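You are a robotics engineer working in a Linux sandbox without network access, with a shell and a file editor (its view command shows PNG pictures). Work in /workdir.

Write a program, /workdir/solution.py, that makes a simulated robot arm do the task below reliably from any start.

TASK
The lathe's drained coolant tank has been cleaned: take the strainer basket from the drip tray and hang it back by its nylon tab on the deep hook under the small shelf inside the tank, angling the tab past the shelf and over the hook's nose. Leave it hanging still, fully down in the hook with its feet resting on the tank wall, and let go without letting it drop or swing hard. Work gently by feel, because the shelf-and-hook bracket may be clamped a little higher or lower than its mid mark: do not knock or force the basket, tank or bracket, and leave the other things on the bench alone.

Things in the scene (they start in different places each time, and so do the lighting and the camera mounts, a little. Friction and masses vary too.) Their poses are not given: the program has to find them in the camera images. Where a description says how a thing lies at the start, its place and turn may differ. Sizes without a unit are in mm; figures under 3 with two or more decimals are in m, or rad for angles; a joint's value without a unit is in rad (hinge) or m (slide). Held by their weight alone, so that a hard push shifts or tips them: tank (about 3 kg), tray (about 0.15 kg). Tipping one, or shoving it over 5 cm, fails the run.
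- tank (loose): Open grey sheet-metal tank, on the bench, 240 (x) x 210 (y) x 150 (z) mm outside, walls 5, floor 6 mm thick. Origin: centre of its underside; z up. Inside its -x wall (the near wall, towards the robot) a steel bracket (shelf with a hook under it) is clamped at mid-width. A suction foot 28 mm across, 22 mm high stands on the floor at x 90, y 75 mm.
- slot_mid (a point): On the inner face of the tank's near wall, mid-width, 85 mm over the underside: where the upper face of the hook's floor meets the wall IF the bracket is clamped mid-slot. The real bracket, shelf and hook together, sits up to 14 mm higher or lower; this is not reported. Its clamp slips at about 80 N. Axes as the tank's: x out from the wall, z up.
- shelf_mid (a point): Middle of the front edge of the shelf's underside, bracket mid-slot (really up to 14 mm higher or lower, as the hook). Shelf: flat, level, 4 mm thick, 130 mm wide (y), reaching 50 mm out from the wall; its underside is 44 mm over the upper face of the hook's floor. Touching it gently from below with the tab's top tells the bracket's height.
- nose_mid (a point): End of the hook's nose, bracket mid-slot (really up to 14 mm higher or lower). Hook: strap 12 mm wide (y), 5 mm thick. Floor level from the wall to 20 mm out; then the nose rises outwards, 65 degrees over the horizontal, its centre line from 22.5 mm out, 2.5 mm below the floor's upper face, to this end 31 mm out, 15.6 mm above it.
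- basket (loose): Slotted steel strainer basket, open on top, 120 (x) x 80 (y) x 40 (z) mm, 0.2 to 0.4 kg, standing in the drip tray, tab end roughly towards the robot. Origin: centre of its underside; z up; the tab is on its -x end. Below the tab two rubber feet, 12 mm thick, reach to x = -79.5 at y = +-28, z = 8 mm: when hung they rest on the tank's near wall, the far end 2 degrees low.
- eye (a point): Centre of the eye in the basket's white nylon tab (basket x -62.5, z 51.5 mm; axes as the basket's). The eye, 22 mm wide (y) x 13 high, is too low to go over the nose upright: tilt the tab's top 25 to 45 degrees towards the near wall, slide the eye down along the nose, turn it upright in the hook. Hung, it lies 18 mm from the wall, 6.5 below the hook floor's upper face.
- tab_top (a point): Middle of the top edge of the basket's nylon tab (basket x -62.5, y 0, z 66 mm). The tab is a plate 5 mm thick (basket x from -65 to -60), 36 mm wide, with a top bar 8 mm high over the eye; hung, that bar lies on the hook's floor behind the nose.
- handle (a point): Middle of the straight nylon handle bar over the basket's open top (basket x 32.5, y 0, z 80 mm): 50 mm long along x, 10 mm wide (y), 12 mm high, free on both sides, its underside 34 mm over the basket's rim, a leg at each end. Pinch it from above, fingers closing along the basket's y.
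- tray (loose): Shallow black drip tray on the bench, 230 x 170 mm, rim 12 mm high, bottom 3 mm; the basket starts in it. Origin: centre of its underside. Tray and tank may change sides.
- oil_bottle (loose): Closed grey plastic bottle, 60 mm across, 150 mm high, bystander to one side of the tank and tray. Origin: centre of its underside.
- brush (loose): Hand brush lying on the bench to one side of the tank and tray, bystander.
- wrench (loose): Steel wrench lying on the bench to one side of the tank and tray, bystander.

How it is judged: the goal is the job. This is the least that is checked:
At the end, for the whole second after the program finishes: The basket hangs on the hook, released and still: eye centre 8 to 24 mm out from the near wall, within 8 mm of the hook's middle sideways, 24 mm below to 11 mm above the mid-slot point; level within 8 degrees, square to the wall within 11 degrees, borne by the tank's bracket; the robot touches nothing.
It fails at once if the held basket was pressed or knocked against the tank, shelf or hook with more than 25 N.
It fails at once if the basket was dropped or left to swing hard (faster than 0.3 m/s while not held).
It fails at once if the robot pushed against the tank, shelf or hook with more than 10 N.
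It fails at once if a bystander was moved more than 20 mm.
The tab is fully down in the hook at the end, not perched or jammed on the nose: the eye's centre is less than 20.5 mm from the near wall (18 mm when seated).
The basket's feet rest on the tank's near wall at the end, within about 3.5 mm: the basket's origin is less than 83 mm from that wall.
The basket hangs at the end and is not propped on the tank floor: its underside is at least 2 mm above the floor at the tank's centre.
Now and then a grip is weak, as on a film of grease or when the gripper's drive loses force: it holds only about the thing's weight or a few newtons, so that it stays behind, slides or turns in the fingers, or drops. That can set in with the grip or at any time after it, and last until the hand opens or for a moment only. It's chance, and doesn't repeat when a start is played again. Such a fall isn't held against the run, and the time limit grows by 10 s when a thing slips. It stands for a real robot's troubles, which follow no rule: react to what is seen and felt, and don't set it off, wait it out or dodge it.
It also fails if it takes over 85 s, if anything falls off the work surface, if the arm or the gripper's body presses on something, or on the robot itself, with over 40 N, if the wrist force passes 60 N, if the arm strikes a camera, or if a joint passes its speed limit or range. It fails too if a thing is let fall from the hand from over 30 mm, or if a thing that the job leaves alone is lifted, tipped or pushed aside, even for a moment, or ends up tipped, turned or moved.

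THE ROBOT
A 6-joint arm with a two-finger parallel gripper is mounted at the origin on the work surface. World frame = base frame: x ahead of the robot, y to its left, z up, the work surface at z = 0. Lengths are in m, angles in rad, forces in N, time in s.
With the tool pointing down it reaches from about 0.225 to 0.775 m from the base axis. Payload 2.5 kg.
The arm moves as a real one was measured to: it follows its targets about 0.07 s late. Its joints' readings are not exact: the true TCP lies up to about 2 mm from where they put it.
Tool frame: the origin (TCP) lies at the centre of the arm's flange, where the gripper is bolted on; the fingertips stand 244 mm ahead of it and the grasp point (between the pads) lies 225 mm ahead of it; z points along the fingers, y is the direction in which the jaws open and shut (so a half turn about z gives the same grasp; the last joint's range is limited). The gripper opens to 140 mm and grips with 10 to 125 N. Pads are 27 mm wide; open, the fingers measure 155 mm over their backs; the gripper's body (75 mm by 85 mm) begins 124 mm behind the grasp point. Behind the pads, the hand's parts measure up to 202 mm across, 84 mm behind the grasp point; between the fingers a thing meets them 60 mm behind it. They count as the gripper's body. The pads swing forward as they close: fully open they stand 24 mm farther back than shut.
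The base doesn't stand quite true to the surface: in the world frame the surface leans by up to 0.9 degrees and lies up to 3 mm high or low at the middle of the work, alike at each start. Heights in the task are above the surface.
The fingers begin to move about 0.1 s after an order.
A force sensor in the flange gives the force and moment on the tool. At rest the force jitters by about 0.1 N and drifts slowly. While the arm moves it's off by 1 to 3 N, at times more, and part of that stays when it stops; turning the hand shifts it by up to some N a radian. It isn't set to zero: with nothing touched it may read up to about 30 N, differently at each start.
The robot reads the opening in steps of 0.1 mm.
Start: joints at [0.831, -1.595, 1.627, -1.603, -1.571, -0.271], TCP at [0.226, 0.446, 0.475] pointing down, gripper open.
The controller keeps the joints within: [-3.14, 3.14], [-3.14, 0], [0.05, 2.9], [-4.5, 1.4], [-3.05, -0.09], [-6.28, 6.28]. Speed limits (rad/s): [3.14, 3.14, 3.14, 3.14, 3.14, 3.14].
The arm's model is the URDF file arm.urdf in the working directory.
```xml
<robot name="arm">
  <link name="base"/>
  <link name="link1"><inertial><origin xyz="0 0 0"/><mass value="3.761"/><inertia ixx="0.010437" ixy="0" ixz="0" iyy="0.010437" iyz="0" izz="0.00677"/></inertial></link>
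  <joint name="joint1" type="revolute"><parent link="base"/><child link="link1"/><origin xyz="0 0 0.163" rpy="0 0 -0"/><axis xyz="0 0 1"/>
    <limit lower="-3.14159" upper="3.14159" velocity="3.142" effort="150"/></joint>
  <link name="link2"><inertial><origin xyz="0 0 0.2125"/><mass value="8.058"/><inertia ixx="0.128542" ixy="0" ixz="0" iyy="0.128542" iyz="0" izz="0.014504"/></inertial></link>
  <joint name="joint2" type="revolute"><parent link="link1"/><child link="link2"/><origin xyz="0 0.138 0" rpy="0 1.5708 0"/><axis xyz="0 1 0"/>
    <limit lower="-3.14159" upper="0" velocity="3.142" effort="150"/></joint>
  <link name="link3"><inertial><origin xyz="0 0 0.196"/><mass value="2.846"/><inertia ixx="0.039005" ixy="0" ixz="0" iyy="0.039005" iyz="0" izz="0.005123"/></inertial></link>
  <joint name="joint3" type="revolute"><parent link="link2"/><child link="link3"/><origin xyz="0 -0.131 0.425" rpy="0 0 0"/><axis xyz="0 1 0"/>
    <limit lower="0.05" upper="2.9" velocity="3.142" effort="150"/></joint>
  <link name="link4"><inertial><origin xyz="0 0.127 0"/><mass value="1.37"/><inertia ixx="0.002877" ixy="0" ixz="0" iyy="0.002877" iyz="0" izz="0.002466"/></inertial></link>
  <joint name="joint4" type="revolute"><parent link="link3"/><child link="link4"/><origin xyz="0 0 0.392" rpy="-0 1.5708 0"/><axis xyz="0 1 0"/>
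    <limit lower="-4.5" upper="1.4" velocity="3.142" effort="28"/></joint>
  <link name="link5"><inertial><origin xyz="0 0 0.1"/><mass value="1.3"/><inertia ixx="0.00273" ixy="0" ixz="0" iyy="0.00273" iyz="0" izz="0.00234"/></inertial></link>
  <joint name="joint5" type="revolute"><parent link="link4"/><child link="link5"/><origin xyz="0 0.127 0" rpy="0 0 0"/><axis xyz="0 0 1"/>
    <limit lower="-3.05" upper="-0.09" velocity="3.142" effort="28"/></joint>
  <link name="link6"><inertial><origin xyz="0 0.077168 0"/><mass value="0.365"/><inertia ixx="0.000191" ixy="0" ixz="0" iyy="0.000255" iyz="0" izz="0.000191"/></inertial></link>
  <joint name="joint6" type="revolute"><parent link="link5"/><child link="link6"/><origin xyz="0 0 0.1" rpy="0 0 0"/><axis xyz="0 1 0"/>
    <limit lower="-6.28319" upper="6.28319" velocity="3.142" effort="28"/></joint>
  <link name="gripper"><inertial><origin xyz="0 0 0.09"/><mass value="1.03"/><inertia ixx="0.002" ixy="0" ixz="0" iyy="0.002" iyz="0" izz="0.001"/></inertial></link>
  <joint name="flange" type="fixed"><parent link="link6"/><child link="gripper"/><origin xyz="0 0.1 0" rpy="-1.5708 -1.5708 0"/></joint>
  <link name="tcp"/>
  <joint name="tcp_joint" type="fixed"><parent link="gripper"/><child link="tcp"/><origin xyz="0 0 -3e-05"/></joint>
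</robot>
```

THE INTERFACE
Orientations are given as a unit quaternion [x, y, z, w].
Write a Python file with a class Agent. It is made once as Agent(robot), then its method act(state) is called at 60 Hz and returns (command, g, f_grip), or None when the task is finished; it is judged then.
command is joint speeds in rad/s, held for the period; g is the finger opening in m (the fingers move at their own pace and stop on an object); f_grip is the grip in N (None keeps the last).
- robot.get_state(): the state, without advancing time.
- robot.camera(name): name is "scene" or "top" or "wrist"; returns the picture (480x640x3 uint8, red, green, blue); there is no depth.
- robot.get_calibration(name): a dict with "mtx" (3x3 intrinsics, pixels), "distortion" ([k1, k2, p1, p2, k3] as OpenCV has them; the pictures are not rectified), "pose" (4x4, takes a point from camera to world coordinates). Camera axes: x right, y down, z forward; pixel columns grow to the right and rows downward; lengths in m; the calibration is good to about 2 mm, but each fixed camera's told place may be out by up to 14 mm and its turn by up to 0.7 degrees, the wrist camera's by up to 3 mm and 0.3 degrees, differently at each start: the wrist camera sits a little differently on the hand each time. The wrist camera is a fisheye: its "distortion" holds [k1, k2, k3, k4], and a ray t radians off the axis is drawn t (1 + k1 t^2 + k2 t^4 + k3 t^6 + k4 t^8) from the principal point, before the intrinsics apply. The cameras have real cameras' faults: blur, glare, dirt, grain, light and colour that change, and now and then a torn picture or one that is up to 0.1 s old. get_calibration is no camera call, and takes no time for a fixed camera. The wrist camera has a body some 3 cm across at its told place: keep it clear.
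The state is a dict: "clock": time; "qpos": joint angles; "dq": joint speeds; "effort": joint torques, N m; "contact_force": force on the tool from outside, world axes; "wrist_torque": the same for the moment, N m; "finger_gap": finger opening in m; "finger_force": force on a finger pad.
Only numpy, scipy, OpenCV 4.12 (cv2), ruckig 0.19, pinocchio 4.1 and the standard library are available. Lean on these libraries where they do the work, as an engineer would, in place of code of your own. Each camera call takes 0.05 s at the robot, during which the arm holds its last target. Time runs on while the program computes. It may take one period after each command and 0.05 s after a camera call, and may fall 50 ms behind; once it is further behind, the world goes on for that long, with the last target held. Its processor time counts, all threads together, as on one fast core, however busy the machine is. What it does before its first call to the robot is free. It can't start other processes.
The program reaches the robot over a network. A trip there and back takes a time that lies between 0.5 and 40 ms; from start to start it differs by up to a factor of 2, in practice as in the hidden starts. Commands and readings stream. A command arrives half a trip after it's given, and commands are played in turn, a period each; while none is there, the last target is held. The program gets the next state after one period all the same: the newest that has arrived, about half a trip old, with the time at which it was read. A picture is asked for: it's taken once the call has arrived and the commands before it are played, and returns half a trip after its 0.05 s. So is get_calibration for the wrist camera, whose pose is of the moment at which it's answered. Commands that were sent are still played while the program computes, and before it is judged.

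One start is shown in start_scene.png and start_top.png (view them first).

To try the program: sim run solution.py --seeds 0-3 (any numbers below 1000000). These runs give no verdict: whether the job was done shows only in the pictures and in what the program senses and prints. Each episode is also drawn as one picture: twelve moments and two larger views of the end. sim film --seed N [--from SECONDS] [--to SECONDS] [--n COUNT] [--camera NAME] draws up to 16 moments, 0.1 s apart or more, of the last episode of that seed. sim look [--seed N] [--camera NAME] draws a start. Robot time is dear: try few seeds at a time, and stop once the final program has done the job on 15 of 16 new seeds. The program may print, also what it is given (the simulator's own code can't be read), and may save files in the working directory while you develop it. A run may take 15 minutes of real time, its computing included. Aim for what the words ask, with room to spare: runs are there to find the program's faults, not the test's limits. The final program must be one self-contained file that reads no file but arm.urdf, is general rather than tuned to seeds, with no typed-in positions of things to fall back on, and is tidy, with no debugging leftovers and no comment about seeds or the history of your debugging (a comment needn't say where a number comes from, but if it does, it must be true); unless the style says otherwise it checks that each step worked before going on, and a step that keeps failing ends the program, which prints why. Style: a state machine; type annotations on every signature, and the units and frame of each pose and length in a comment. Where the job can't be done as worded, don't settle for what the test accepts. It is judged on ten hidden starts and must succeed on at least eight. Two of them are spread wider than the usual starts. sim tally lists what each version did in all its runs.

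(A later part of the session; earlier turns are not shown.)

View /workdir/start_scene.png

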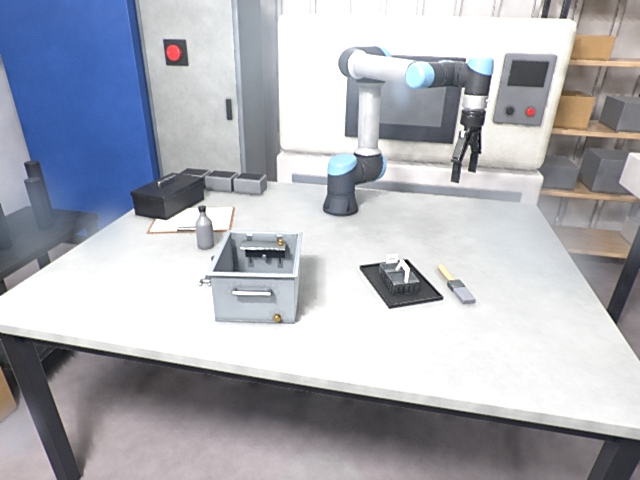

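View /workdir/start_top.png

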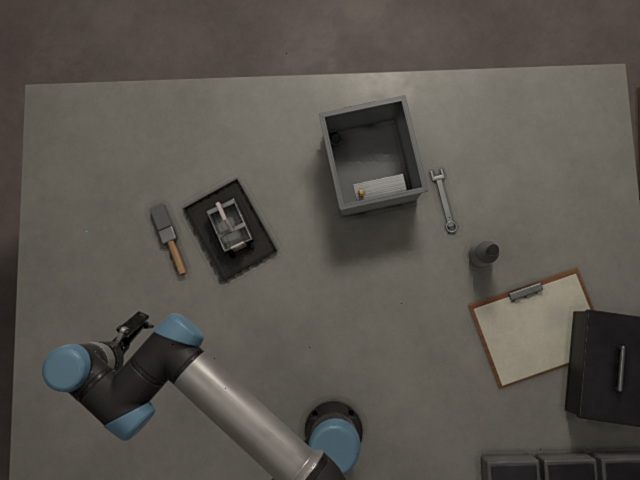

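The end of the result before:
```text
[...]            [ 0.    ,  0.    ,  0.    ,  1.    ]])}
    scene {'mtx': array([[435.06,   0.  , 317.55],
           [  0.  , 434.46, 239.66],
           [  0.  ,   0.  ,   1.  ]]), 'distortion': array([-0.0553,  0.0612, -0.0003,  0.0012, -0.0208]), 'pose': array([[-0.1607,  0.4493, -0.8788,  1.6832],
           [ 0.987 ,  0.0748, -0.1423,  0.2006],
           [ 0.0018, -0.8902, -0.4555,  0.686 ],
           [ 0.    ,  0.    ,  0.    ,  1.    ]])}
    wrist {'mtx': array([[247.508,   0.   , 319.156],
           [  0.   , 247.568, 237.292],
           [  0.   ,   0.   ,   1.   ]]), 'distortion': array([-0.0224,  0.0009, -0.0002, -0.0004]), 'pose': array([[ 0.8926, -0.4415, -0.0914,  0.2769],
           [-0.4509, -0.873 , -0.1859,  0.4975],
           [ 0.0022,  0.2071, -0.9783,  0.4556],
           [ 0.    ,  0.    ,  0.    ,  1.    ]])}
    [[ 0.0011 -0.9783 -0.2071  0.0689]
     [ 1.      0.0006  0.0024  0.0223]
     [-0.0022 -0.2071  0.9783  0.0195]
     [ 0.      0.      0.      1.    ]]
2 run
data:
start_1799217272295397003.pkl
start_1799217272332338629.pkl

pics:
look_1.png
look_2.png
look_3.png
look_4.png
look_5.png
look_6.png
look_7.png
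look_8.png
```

```bash
cd /workdir; python -c "
import cv2,numpy as np,pickle,glob
o=[]
for f in sorted(glob.glob('data/start*')):
    D=pickle.load(open(f,'rb'))
    o.append(cv2.resize(D['top'][0][90:290,150:530,::-1],None,fx=4,fy=4,interpolation=cv2.INTER_CUBIC))
cv2.imwrite('m.png',np.vstack(o))
I=cv2.imread('start_scene.png');cv2.imwrite('m2.png',cv2.resize(I[210:340,190:460],None,fx=6,fy=6,interpolation=cv2.INTER_CUBIC))"
```

View /workdir/m.png

View /workdir/m2.png

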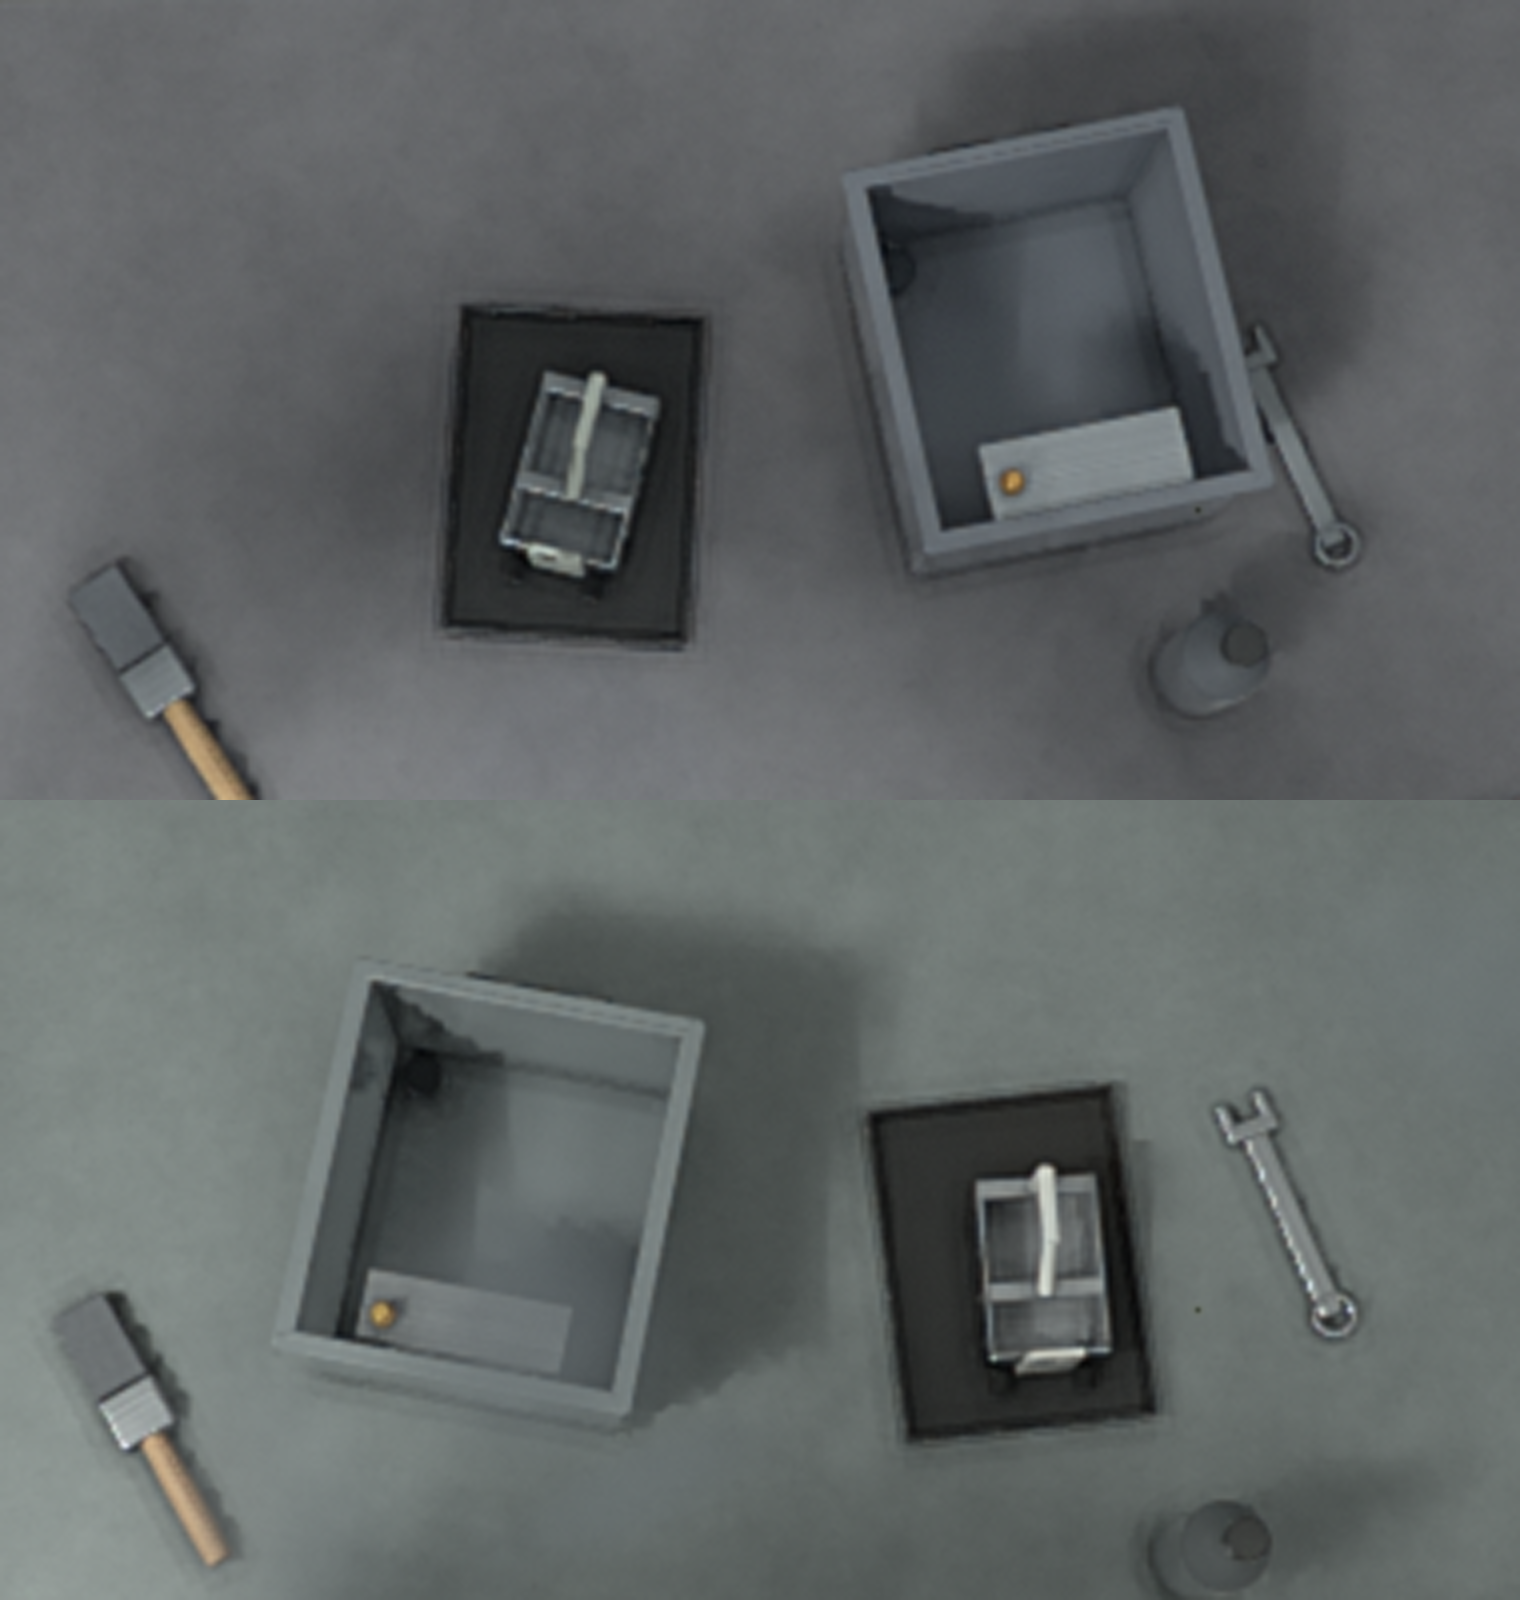

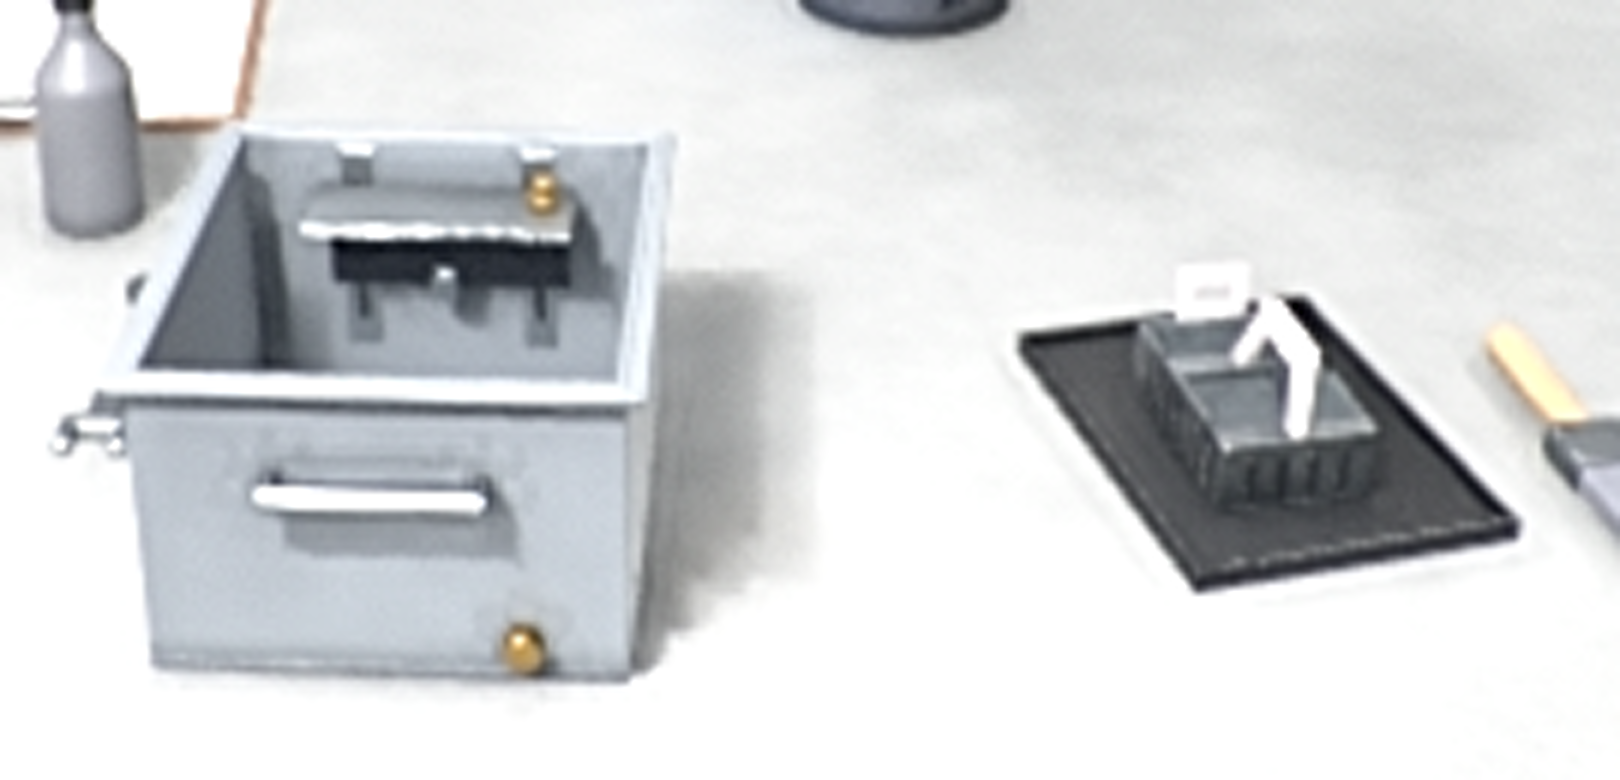

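```bash
cd /workdir; for s in $(seq 6 23); do sim look --seed $s --camera top; done | tail -1; cat > dev/top.py <<'E'
import numpy as np, cv2, pickle, glob, time
def project(cal,P):
    T=cal['pose'];p=(P-T[:3,3])@T[:3,:3];K=cal['mtx']
    return p[...,:2]/p[...,2:]*[K[0,0],K[1,1]]+K[:2,2]
CELL=0.003
XS=np.arange(0.2,0.95,CELL);YS=np.arange(-0.55,0.55,CELL)
def plan(g,cal,z):
    X,Y=np.meshgrid(XS,YS,indexing='ij')
    uv=project(cal,np.stack([X,Y,np.full_like(X,z)],-1)).astype(np.float32)
    return cv2.remap(g,uv[...,0],uv[...,1],cv2.INTER_LINEAR,borderMode=cv2.BORDER_REPLICATE)
def rect(view,size,yaws,cap):
    # brighter outside than inside
    gx=cv2.Sobel(view,cv2.CV_32F,0,1)/8;gy=cv2.Sobel(view,cv2.CV_32F,1,0)/8
    n=np.sqrt(gx**2+gy**2+cap**2);gx/=n;gy/=n
    best=(-1,)
    for a in yaws:
        c,s=np.cos(a),np.sin(a);R=np.array([[c,-s],[s,c]]);tot=0
        m=60;H,W=view.shape
        for ax in (0,1):
            g=gx*R[0,ax]+gy*R[1,ax];g=g*np.abs(g)
            for sg in(-1,1):
                p=np.zeros((16,2));p[:,ax]=sg*size[ax]/2;p[:,1-ax]=np.linspace(-.45,.45,16)*size[1-ax]
                for i,j in np.rint(p@R.T/CELL).astype(int):
                    tot=tot+sg*g[m+i:H-m+i,m+j:W-m+j]
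        i,j=np.unravel_index(np.argmax(tot),tot.shape)
        if tot[i,j]/64>best[0]:best=(tot[i,j]/64,XS[i+m],YS[j+m],a)
    return best
def find(img,cal):
    g=np.log(cv2.GaussianBlur(img.astype(np.float32).mean(2),(0,0),0.8)+10)
    yaws=np.radians(np.arange(-50,51,2.5))
    return rect(plan(g,cal,.15),(.23,.2),yaws,.02),rect(plan(g,cal,.01),(.23,.17),yaws,.08)
if __name__=='__main__':
    cal=pickle.load(open(sorted(glob.glob('data/start*'))[0],'rb'))['top'][1];o=[]
    for i in list(range(1,7))+list(range(9,27)):
        I=cv2.imread(f'pics/look_{i}.png');t=time.time();a,b=find(I,cal);print(i,np.round(a,3),np.round(b,3),round(time.time()-t,2))
        for r,sz,z in((a,(.23,.2),.15),(b,(.23,.17),.01)):
            c,s=np.cos(r[3]),np.sin(r[3]);p=np.array([[1,1],[1,-1],[-1,-1],[-1,1]])*np.array(sz)/2@np.array([[c,s],[-s,c]])+r[1:3]
            cv2.polylines(I,[np.rint(project(cal,np.c_[p,[z]*4])).astype(np.int32)],True,(0,0,255) if z>.1 else (0,255,0))
        o.append(I[70:310,140:540])
    cv2.imwrite('m.png',np.vstack([np.hstack(o[i:i+4]) for i in range(0,24,4)]))
E
python dev/top.py
```

View /workdir/m.png

```text
picture: /workdir/pics/look_26.png
1 [ 0.929  0.635  0.137 -0.218] [ 0.91   0.605 -0.208  0.087] 0.16
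2 [ 0.839  0.662 -0.22   0.175] [ 0.861  0.605  0.092 -0.087] 0.16
3 [ 0.822  0.656  0.26  -0.218] [ 0.841  0.521 -0.199 -0.044] 0.16
4 [ 0.842  0.635 -0.217  0.   ] [ 0.84   0.668  0.113 -0.524] 0.16
5 [ 0.91   0.626  0.098 -0.218] [ 0.864  0.545 -0.151 -0.044] 0.16
6 [ 0.945  0.674 -0.184 -0.087] [ 0.85   0.626  0.122 -0.393] 0.16
9 [ 0.941  0.605  0.194 -0.087] [ 0.913  0.587 -0.151  0.175] 0.16
10 [ 0.934  0.479 -0.22  -0.175] [ 0.74   0.632  0.17  -0.175] 0.16
11 [0.846 0.521 0.173 0.087] [ 0.92   0.56  -0.217 -0.393] 0.16
12 [ 0.857  0.521 -0.211  0.131] [0.881 0.533 0.146 0.218] 0.16
13 [ 0.927  0.641  0.212 -0.175] [ 0.909  0.545 -0.226 -0.305] 0.16
14 [ 0.897  0.497  0.26  -0.218] [ 0.755  0.506 -0.148 -0.349] 0.16
15 [ 0.748  0.554 -0.181 -0.131] [0.794 0.587 0.134 0.   ] 0.16
16 [ 0.854  0.554 -0.229 -0.131] [ 0.826  0.656  0.08  -0.131] 0.16
17 [ 0.762  0.56  -0.097  0.131] [0.764 0.584 0.263 0.305] 0.16
18 [ 0.807  0.56   0.119 -0.218] [ 0.712  0.521 -0.223 -0.349] 0.15
19 [ 0.885  0.638 -0.196 -0.044] [0.898 0.506 0.218 0.393] 0.16
20 [ 0.904  0.557  0.254 -0.087] [ 0.874  0.572 -0.043  0.218] 0.16
21 [ 0.949  0.533 -0.223 -0.218] [0.823 0.653 0.14  0.218] 0.16
22 [ 0.859  0.638 -0.133 -0.218] [0.896 0.53  0.284 0.175] 0.16
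23 [ 0.914  0.65  -0.094 -0.044] [ 0.894  0.539  0.167 -0.087] 0.16
24 [ 0.71   0.641  0.182 -0.175] [ 0.871  0.539 -0.037 -0.262] 0.15
25 [ 0.87   0.524 -0.091  0.044] [0.576 0.629 0.179 0.044] 0.16
26 [ 0.758  0.563  0.296 -0.218] [ 0.66   0.671 -0.049  0.044] 0.15
```

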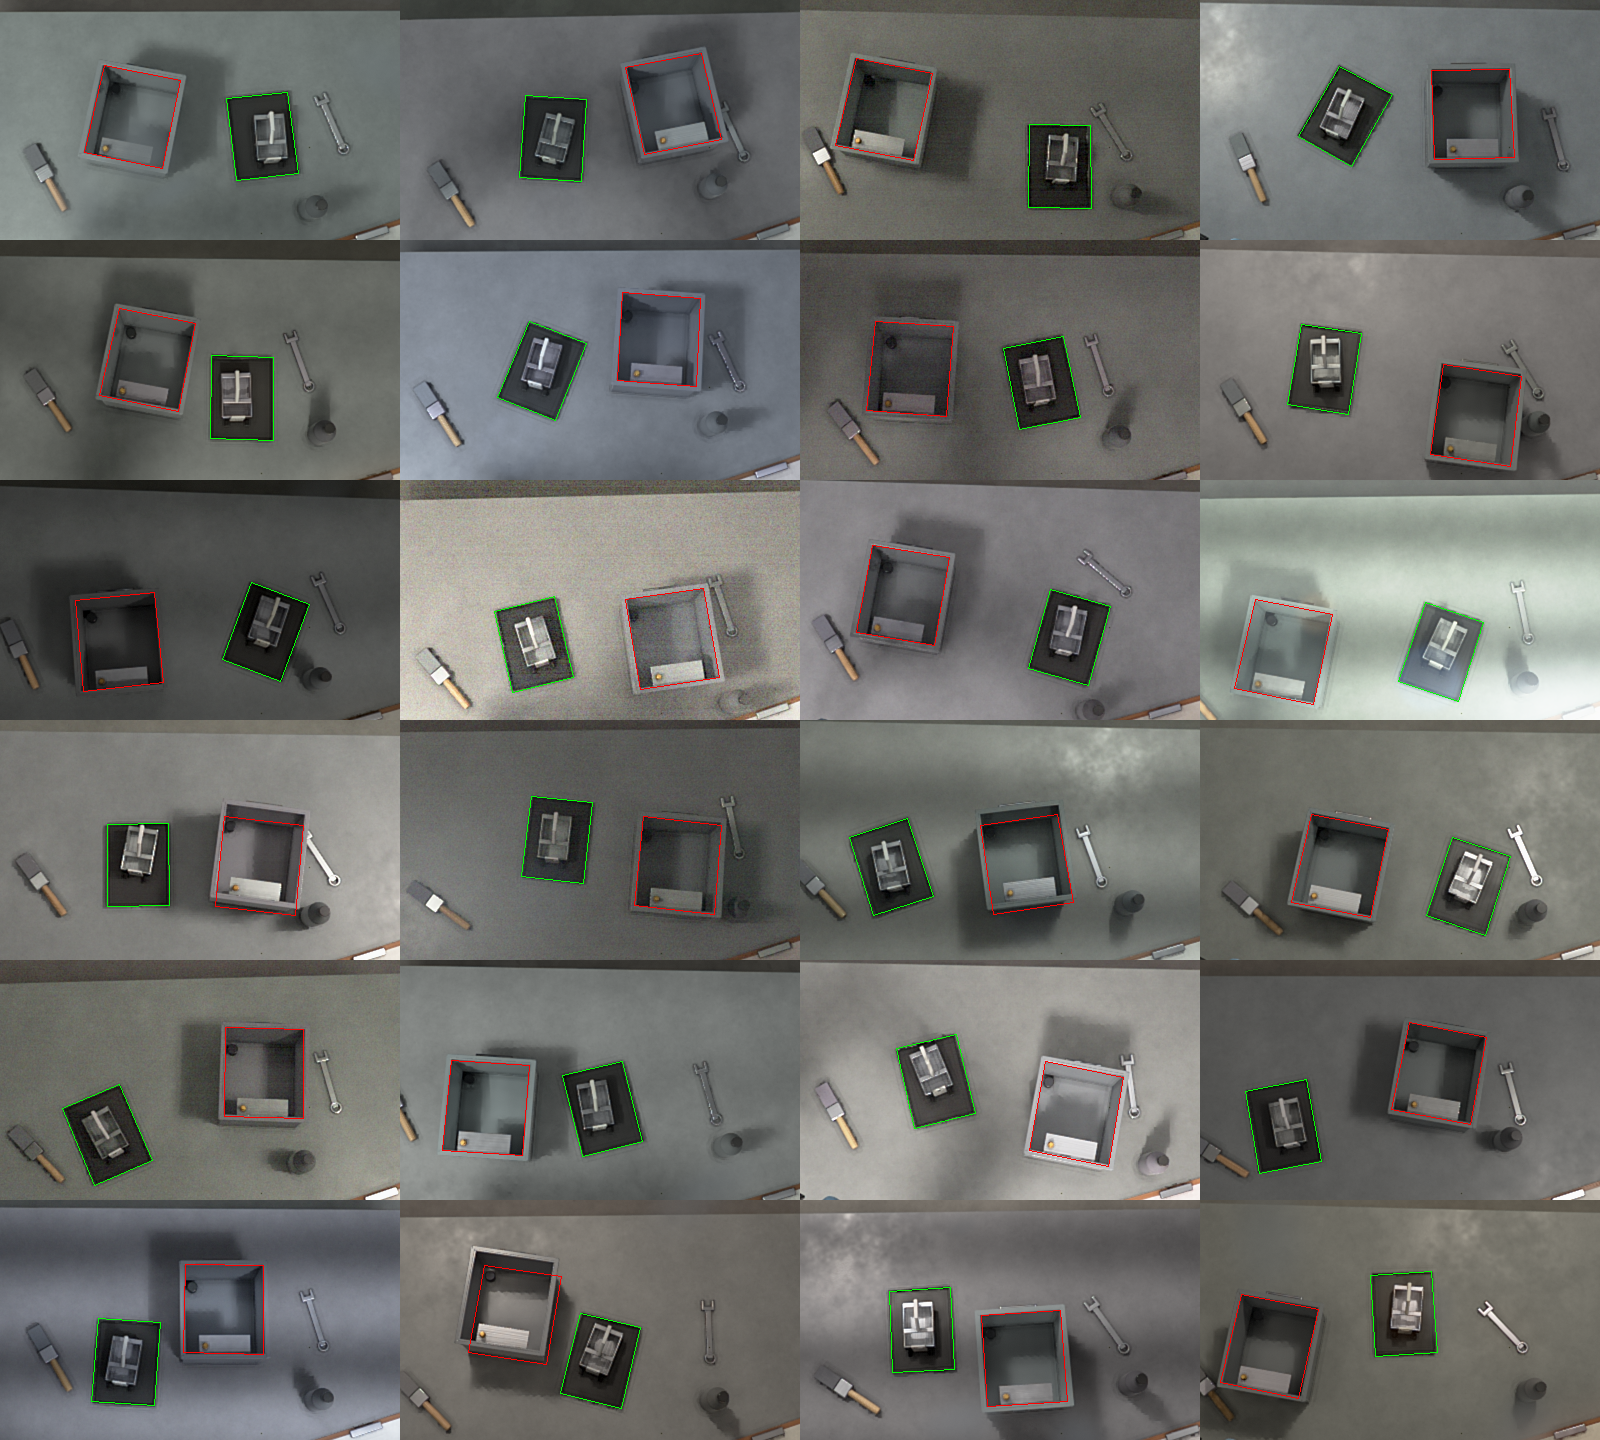

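```bash
cd /workdir; sed '/^if __name__/,$d' dev/top.py > dev/p1.py; cat >> dev/p1.py <<'E'
import pinocchio as pin
from scipy.spatial.transform import Rotation as Rot
np.set_printoptions(precision=4,suppress=True)
def Rz(a):return Rot.from_rotvec([0,0,a]).as_matrix()
def Ry(a):return Rot.from_rotvec([0,a,0]).as_matrix()
DOWN=np.diag([-1.,1,-1])
class Agent:
    def __init__(s,robot):
        s.m=pin.buildModelFromUrdf('arm.urdf');s.d=s.m.createData();s.f=s.m.getFrameId('tcp')
        s.r=robot;s.gen=s.main();s.log=[];s.g=.05;s.shots=[]
    def fk(s,q):
        pin.framesForwardKinematics(s.m,s.d,q);return s.d.oMf[s.f].copy()
    def ik(s,R,p,q):
        q=q.copy();T=pin.SE3(R,np.array(p))
        for _ in range(60):
            e=pin.log6(s.fk(q).actInv(T)).vector
            if np.linalg.norm(e)<1e-7:break
            dq=np.linalg.solve(pin.computeFrameJacobian(s.m,s.d,q,s.f),e);q+=dq*min(1,.4/np.abs(dq).max())
        return q
    def go(s,R,p,T):
        q0=s.q.copy();q1=s.ik(R,p,np.array([np.arctan2(p[1],p[0])-.25,-1.4,1.6,-1.7,-1.57,-3.2]));n=int(T*60)
        for i in range(1,n+1):
            t=i/n;yield q0+(q1-q0)*(10*t**3-15*t**4+6*t**5)
        for i in range(20):yield q1
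    def shot(s,name):
        I=s.r.camera('wrist');c=s.r.get_calibration('wrist');s.shots.append((name,I,c,s.st['qpos']));print(name,s.st['clock'],s.st['qpos']-s.q)
    def main(s):
        s.top=(s.r.camera('top'),s.r.get_calibration('top'));a,b=find(*s.top);s.ab=(a,b)
        for name,o,L in(('tank',a,[(0,0,.45,0),(.1,0,.44,20),(.05,.05,.44,0)]),('basket',b,[(.03,0,.44,0),(.06,0,.37,0),(.0,.04,.37,0)])):
            for k,(x,y,z,t) in enumerate(L):
                R=Rz(o[3])@Ry(np.radians(t))@DOWN;p=np.array([o[1],o[2],z])+Rz(o[3])@[x+.04*(t>0),y,0]
                yield from s.go(R,p,2.2 if k==0 else .9)
                s.shot(name)
        pickle.dump((s.top,s.ab,s.shots,s.log),open(f'data/p1_{time.time_ns()}.pkl','wb'))
    def act(s,st):
        s.st=st
        if not s.log:s.q=np.array(st['qpos'])
        s.log.append((st,s.q.copy()))
        q=next(s.gen,None)
        if q is None:return None
        v=(q-s.q)*60;s.q=q
        return v,s.g,None
E
sim run dev/p1.py --seeds 0-1; python -c "
import cv2,numpy as np,pickle,glob
for k,f in enumerate(sorted(glob.glob('data/p1*'))):
    D=pickle.load(open(f,'rb'));o=[s[1][...,::-1] for s in D[2]]
    cv2.imwrite(f'm{k}.png',np.vstack([np.hstack(o[:3]),np.hstack(o[3:])]))"
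```

View /workdir/m0.png

View /workdir/m1.png

```text
seed 0: stopped at 8.67 s: the force at the wrist passed 60 N (8.67 s, 0.16 s of it while the program computed)
  peaks (forces smoothed over 0.04 s; joint_speed as a share of its limit): {'wrist_N': 60.34, 'joint_speed': 0.97}
  printed:
    tank 2.7417 [ 0. -0. -0. -0. -0.  0.]
    tank 4.0333 [ 0.      0.      0.2958 -0.      0.      0.    ]
    tank 5.325 [ 0.     -0.      0.2957 -0.      0.      0.    ]
    basket 7.9167 [ 0.0009 -0.0004  0.2956  0.0004  0.0017 -0.    ]
seed 1: ran (11.86 s, 0.16 s of it while the program computed)
  peaks (forces smoothed over 0.04 s; joint_speed as a share of its limit): {'wrist_N': 3.23, 'joint_speed': 0.96}
  printed:
    tank 2.7417 [ 0. -0. -0.  0. -0. -0.]
    tank 4.0333 [-0.      0.      0.0502  0.     -0.      0.    ]
    tank 5.325 [ 0.   -0.    0.05  0.   -0.    0.  ]
    basket 7.9167 [ 0.    0.    0.05  0.   -0.    0.  ]
    basket 9.2083 [-0.    0.    0.05  0.   -0.    0.  ]
    basket 10.5 [-0.   -0.    0.05  0.    0.   -0.  ]
seed 0 drawn, picture: /workdir/pics/film_4_0.png
seed 1 drawn, picture: /workdir/pics/film_4_1.png
2 run
```

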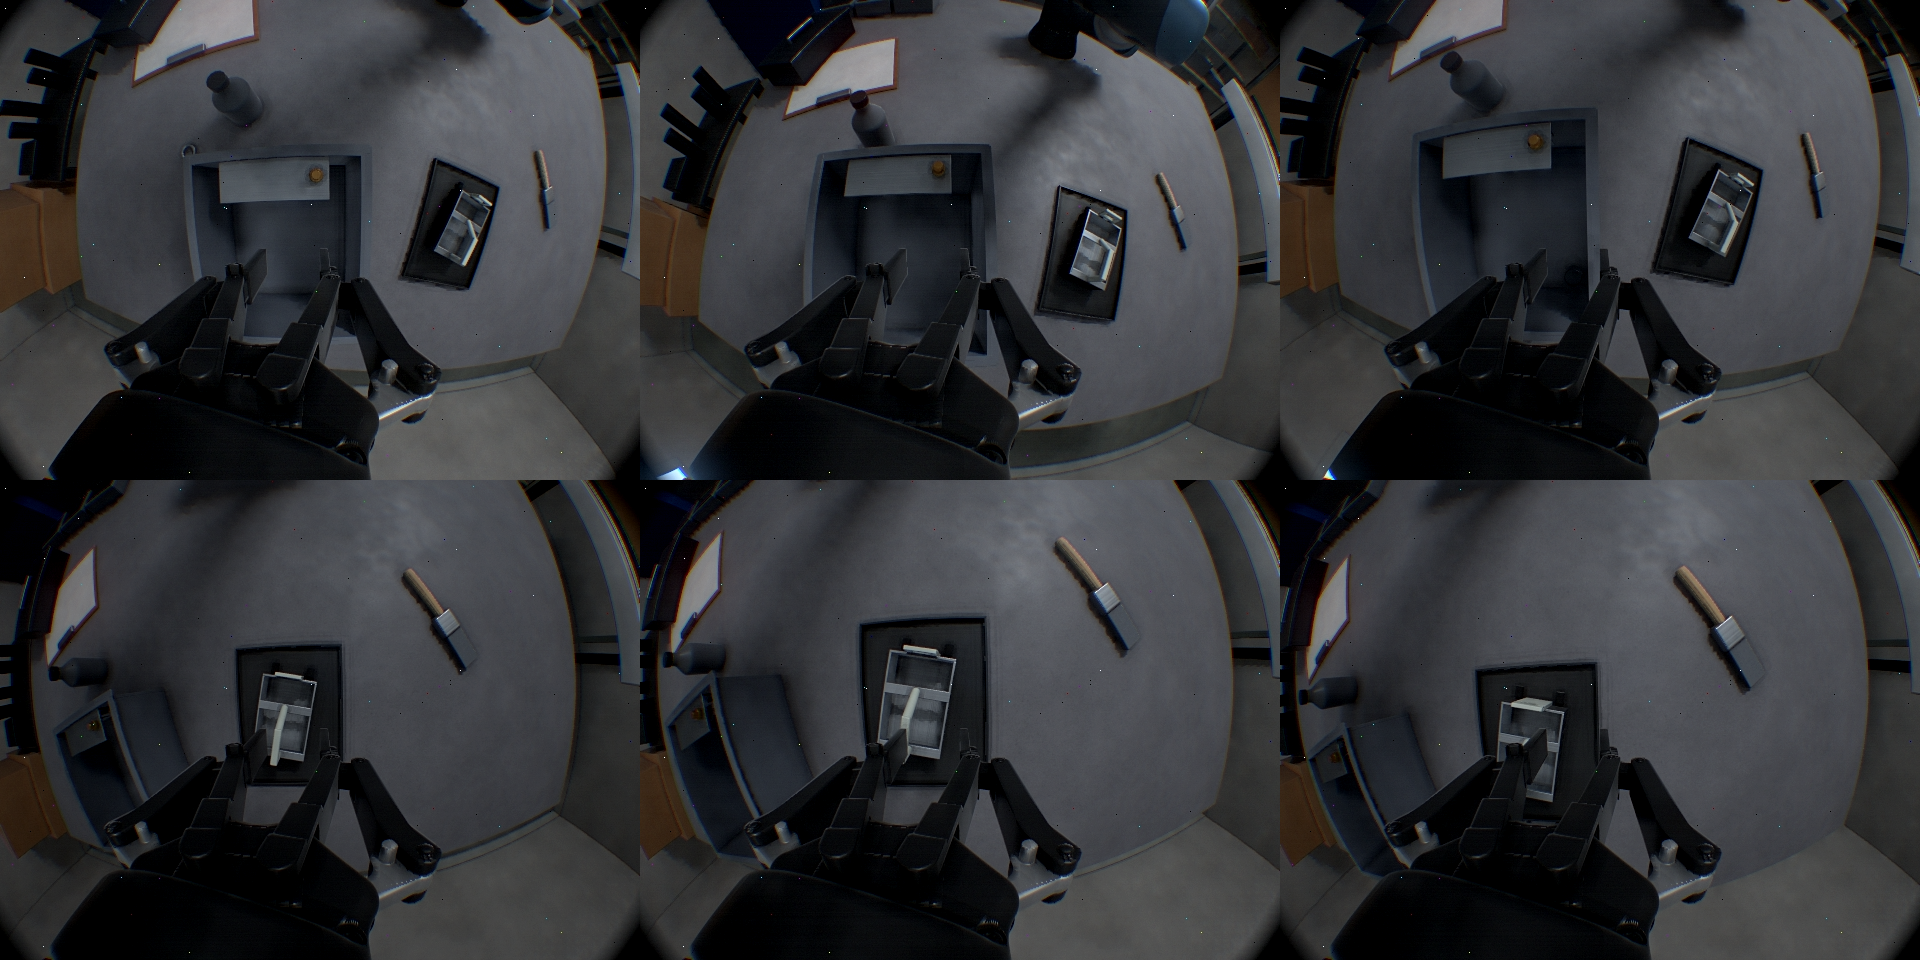

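```text
The path /workdir/m1.png does not exist. Please provide a valid path.
```

```bash
cd /workdir; python -c "
import cv2,numpy as np,pickle,glob
D=pickle.load(open(glob.glob('data/p1*')[0],'rb'));o=[s[1][...,::-1] for s in D[2]]
g=lambda I:(255*(I/255.)**.6).astype(np.uint8)
z=lambda I,f:cv2.resize(g(I),None,fx=f,fy=f,interpolation=cv2.INTER_CUBIC)
cv2.imwrite('m0.png',np.hstack([z(o[4][150:300,220:330],8),z(o[5][185:335,195:305],8)]))
cv2.imwrite('m1.png',np.vstack([z(o[0][130:270,160:400],6),z(o[1][130:270,150:390],6)]))
L=D[3]
for st,q in L[::12]: print(round(st['clock'],2),np.round(st['contact_force'],2),np.round(st['wrist_torque'],3),round(st['finger_gap'],4))
"
```

View /workdir/m0.png

View /workdir/m1.png

```text
0.0 [ 0.52 -4.14 -1.77] [-0.03   0.026 -0.049] 0.14
0.41 [-0.26 -3.58 -1.7 ] [-0.013  0.096 -0.037] 0.1177
0.61 [-0.09 -2.77 -2.39] [ 0.003  0.157 -0.054] 0.0676
0.81 [ 0.5  -2.07 -1.39] [ 0.083  0.168 -0.046] 0.05
1.01 [ 1.38 -0.59 -1.2 ] [ 0.145  0.088 -0.052] 0.05
1.21 [ 3.81  2.84 -3.01] [ 0.163 -0.055 -0.07 ] 0.05
1.41 [ 5.14  5.21 -1.98] [ 0.082 -0.165 -0.096] 0.05
1.61 [ 2.31  8.51 -3.11] [-0.052 -0.214 -0.102] 0.05
1.81 [ 0.86  7.97 -0.76] [-0.142 -0.132 -0.115] 0.05
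2.01 [-0.26  7.07 -2.53] [-0.197 -0.031 -0.14 ] 0.05
2.21 [-0.85  8.47 -2.02] [-0.16   0.004 -0.132] 0.05
2.41 [-1.66  9.03 -1.8 ] [-0.01  -0.008 -0.16 ] 0.05
2.61 [-1.87  9.8  -1.87] [ 0.034 -0.004 -0.159] 0.05
2.87 [-2.27  9.89 -1.87] [ 0.052  0.028 -0.151] 0.05
3.07 [-3.74  8.89 -1.79] [ 0.036  0.123 -0.148] 0.05
3.27 [-0.61  8.33 -1.63] [-0.064 -0.391 -0.128] 0.05
3.47 [ 1.09  9.08 -2.65] [ 0.093 -0.733 -0.149] 0.05
3.67 [-0.    9.98 -6.65] [ 0.177 -0.922 -0.178] 0.05
3.87 [ 0.06  9.55 -3.45] [ 0.049 -0.78  -0.151] 0.05
4.12 [-0.11  9.28 -3.39] [ 0.042 -0.767 -0.171] 0.05
4.33 [-0.38  9.14 -3.53] [ 0.058 -0.761 -0.155] 0.05
4.53 [ 1.31  8.95 -2.3 ] [-0.031 -0.665 -0.137] 0.05
4.72 [-0.62  8.45 -1.29] [-0.005 -0.281 -0.148] 0.05
4.92 [-2.64  9.21 -2.29] [ 0.066  0.026 -0.152] 0.05
5.12 [-1.14  8.67 -1.2 ] [ 0.001 -0.087 -0.146] 0.05
5.33 [-1.36  8.73 -1.03] [-0.017 -0.094 -0.146] 0.05
5.58 [-1.55  8.64 -1.18] [-0.049 -0.084 -0.139] 0.05
5.78 [-1.16  8.01 -2.05] [-0.068 -0.11  -0.148] 0.05
5.98 [-2.38  7.47 -1.9 ] [-0.059 -0.118 -0.132] 0.05
6.18 [-0.9   8.2  -1.62] [-0.039 -0.135 -0.148] 0.05
6.38 [-1.09  8.51 -1.84] [-0.024 -0.125 -0.138] 0.05
6.58 [-0.89  8.24 -1.15] [ 0.011 -0.13  -0.139] 0.05
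6.78 [-0.71  8.81 -2.2 ] [ 0.049 -0.103 -0.126] 0.05
6.98 [-0.14  8.19 -2.03] [ 0.076 -0.109 -0.123] 0.05
7.18 [-0.54  8.46 -2.41] [ 0.047 -0.107 -0.153] 0.05
7.38 [ 0.01  7.97 -1.71] [ 0.045 -0.091 -0.117] 0.05
7.58 [ 0.05  7.93 -1.7 ] [ 0.02  -0.112 -0.139] 0.05
7.78 [ 0.24  7.8  -1.96] [ 0.021 -0.116 -0.133] 0.05
8.04 [ 0.18  7.7  -1.54] [ 0.022 -0.122 -0.116] 0.05
8.24 [-0.61  8.41 -1.19] [ 0.011 -0.073 -0.135] 0.05
8.44 [-0.03  8.38 -1.71] [ 0.006 -0.121 -0.14 ] 0.05
8.64 [ 0.01  7.97 -2.28] [-0.003 -0.17  -0.112] 0.05
8.84 [ 0.39  7.85 -1.78] [ 0.022 -0.129 -0.127] 0.05
9.04 [-0.04  8.12 -1.64] [ 0.017 -0.11  -0.123] 0.05
9.3 [ 0.18  8.1  -1.38] [ 0.003 -0.113 -0.128] 0.05
9.5 [ 1.04  7.62 -1.9 ] [-0.065 -0.192 -0.111] 0.05
9.7 [ 0.9   7.88 -1.46] [-0.014 -0.156 -0.134] 0.05
9.9 [-0.1   8.24 -1.91] [ 0.065 -0.063 -0.134] 0.05
10.1 [ 0.16  8.47 -2.05] [ 0.064 -0.028 -0.123] 0.05
10.3 [ 0.81  7.95 -1.89] [ 0.01  -0.132 -0.118] 0.05
10.5 [ 0.68  7.91 -1.73] [ 0.026 -0.125 -0.127] 0.05
```

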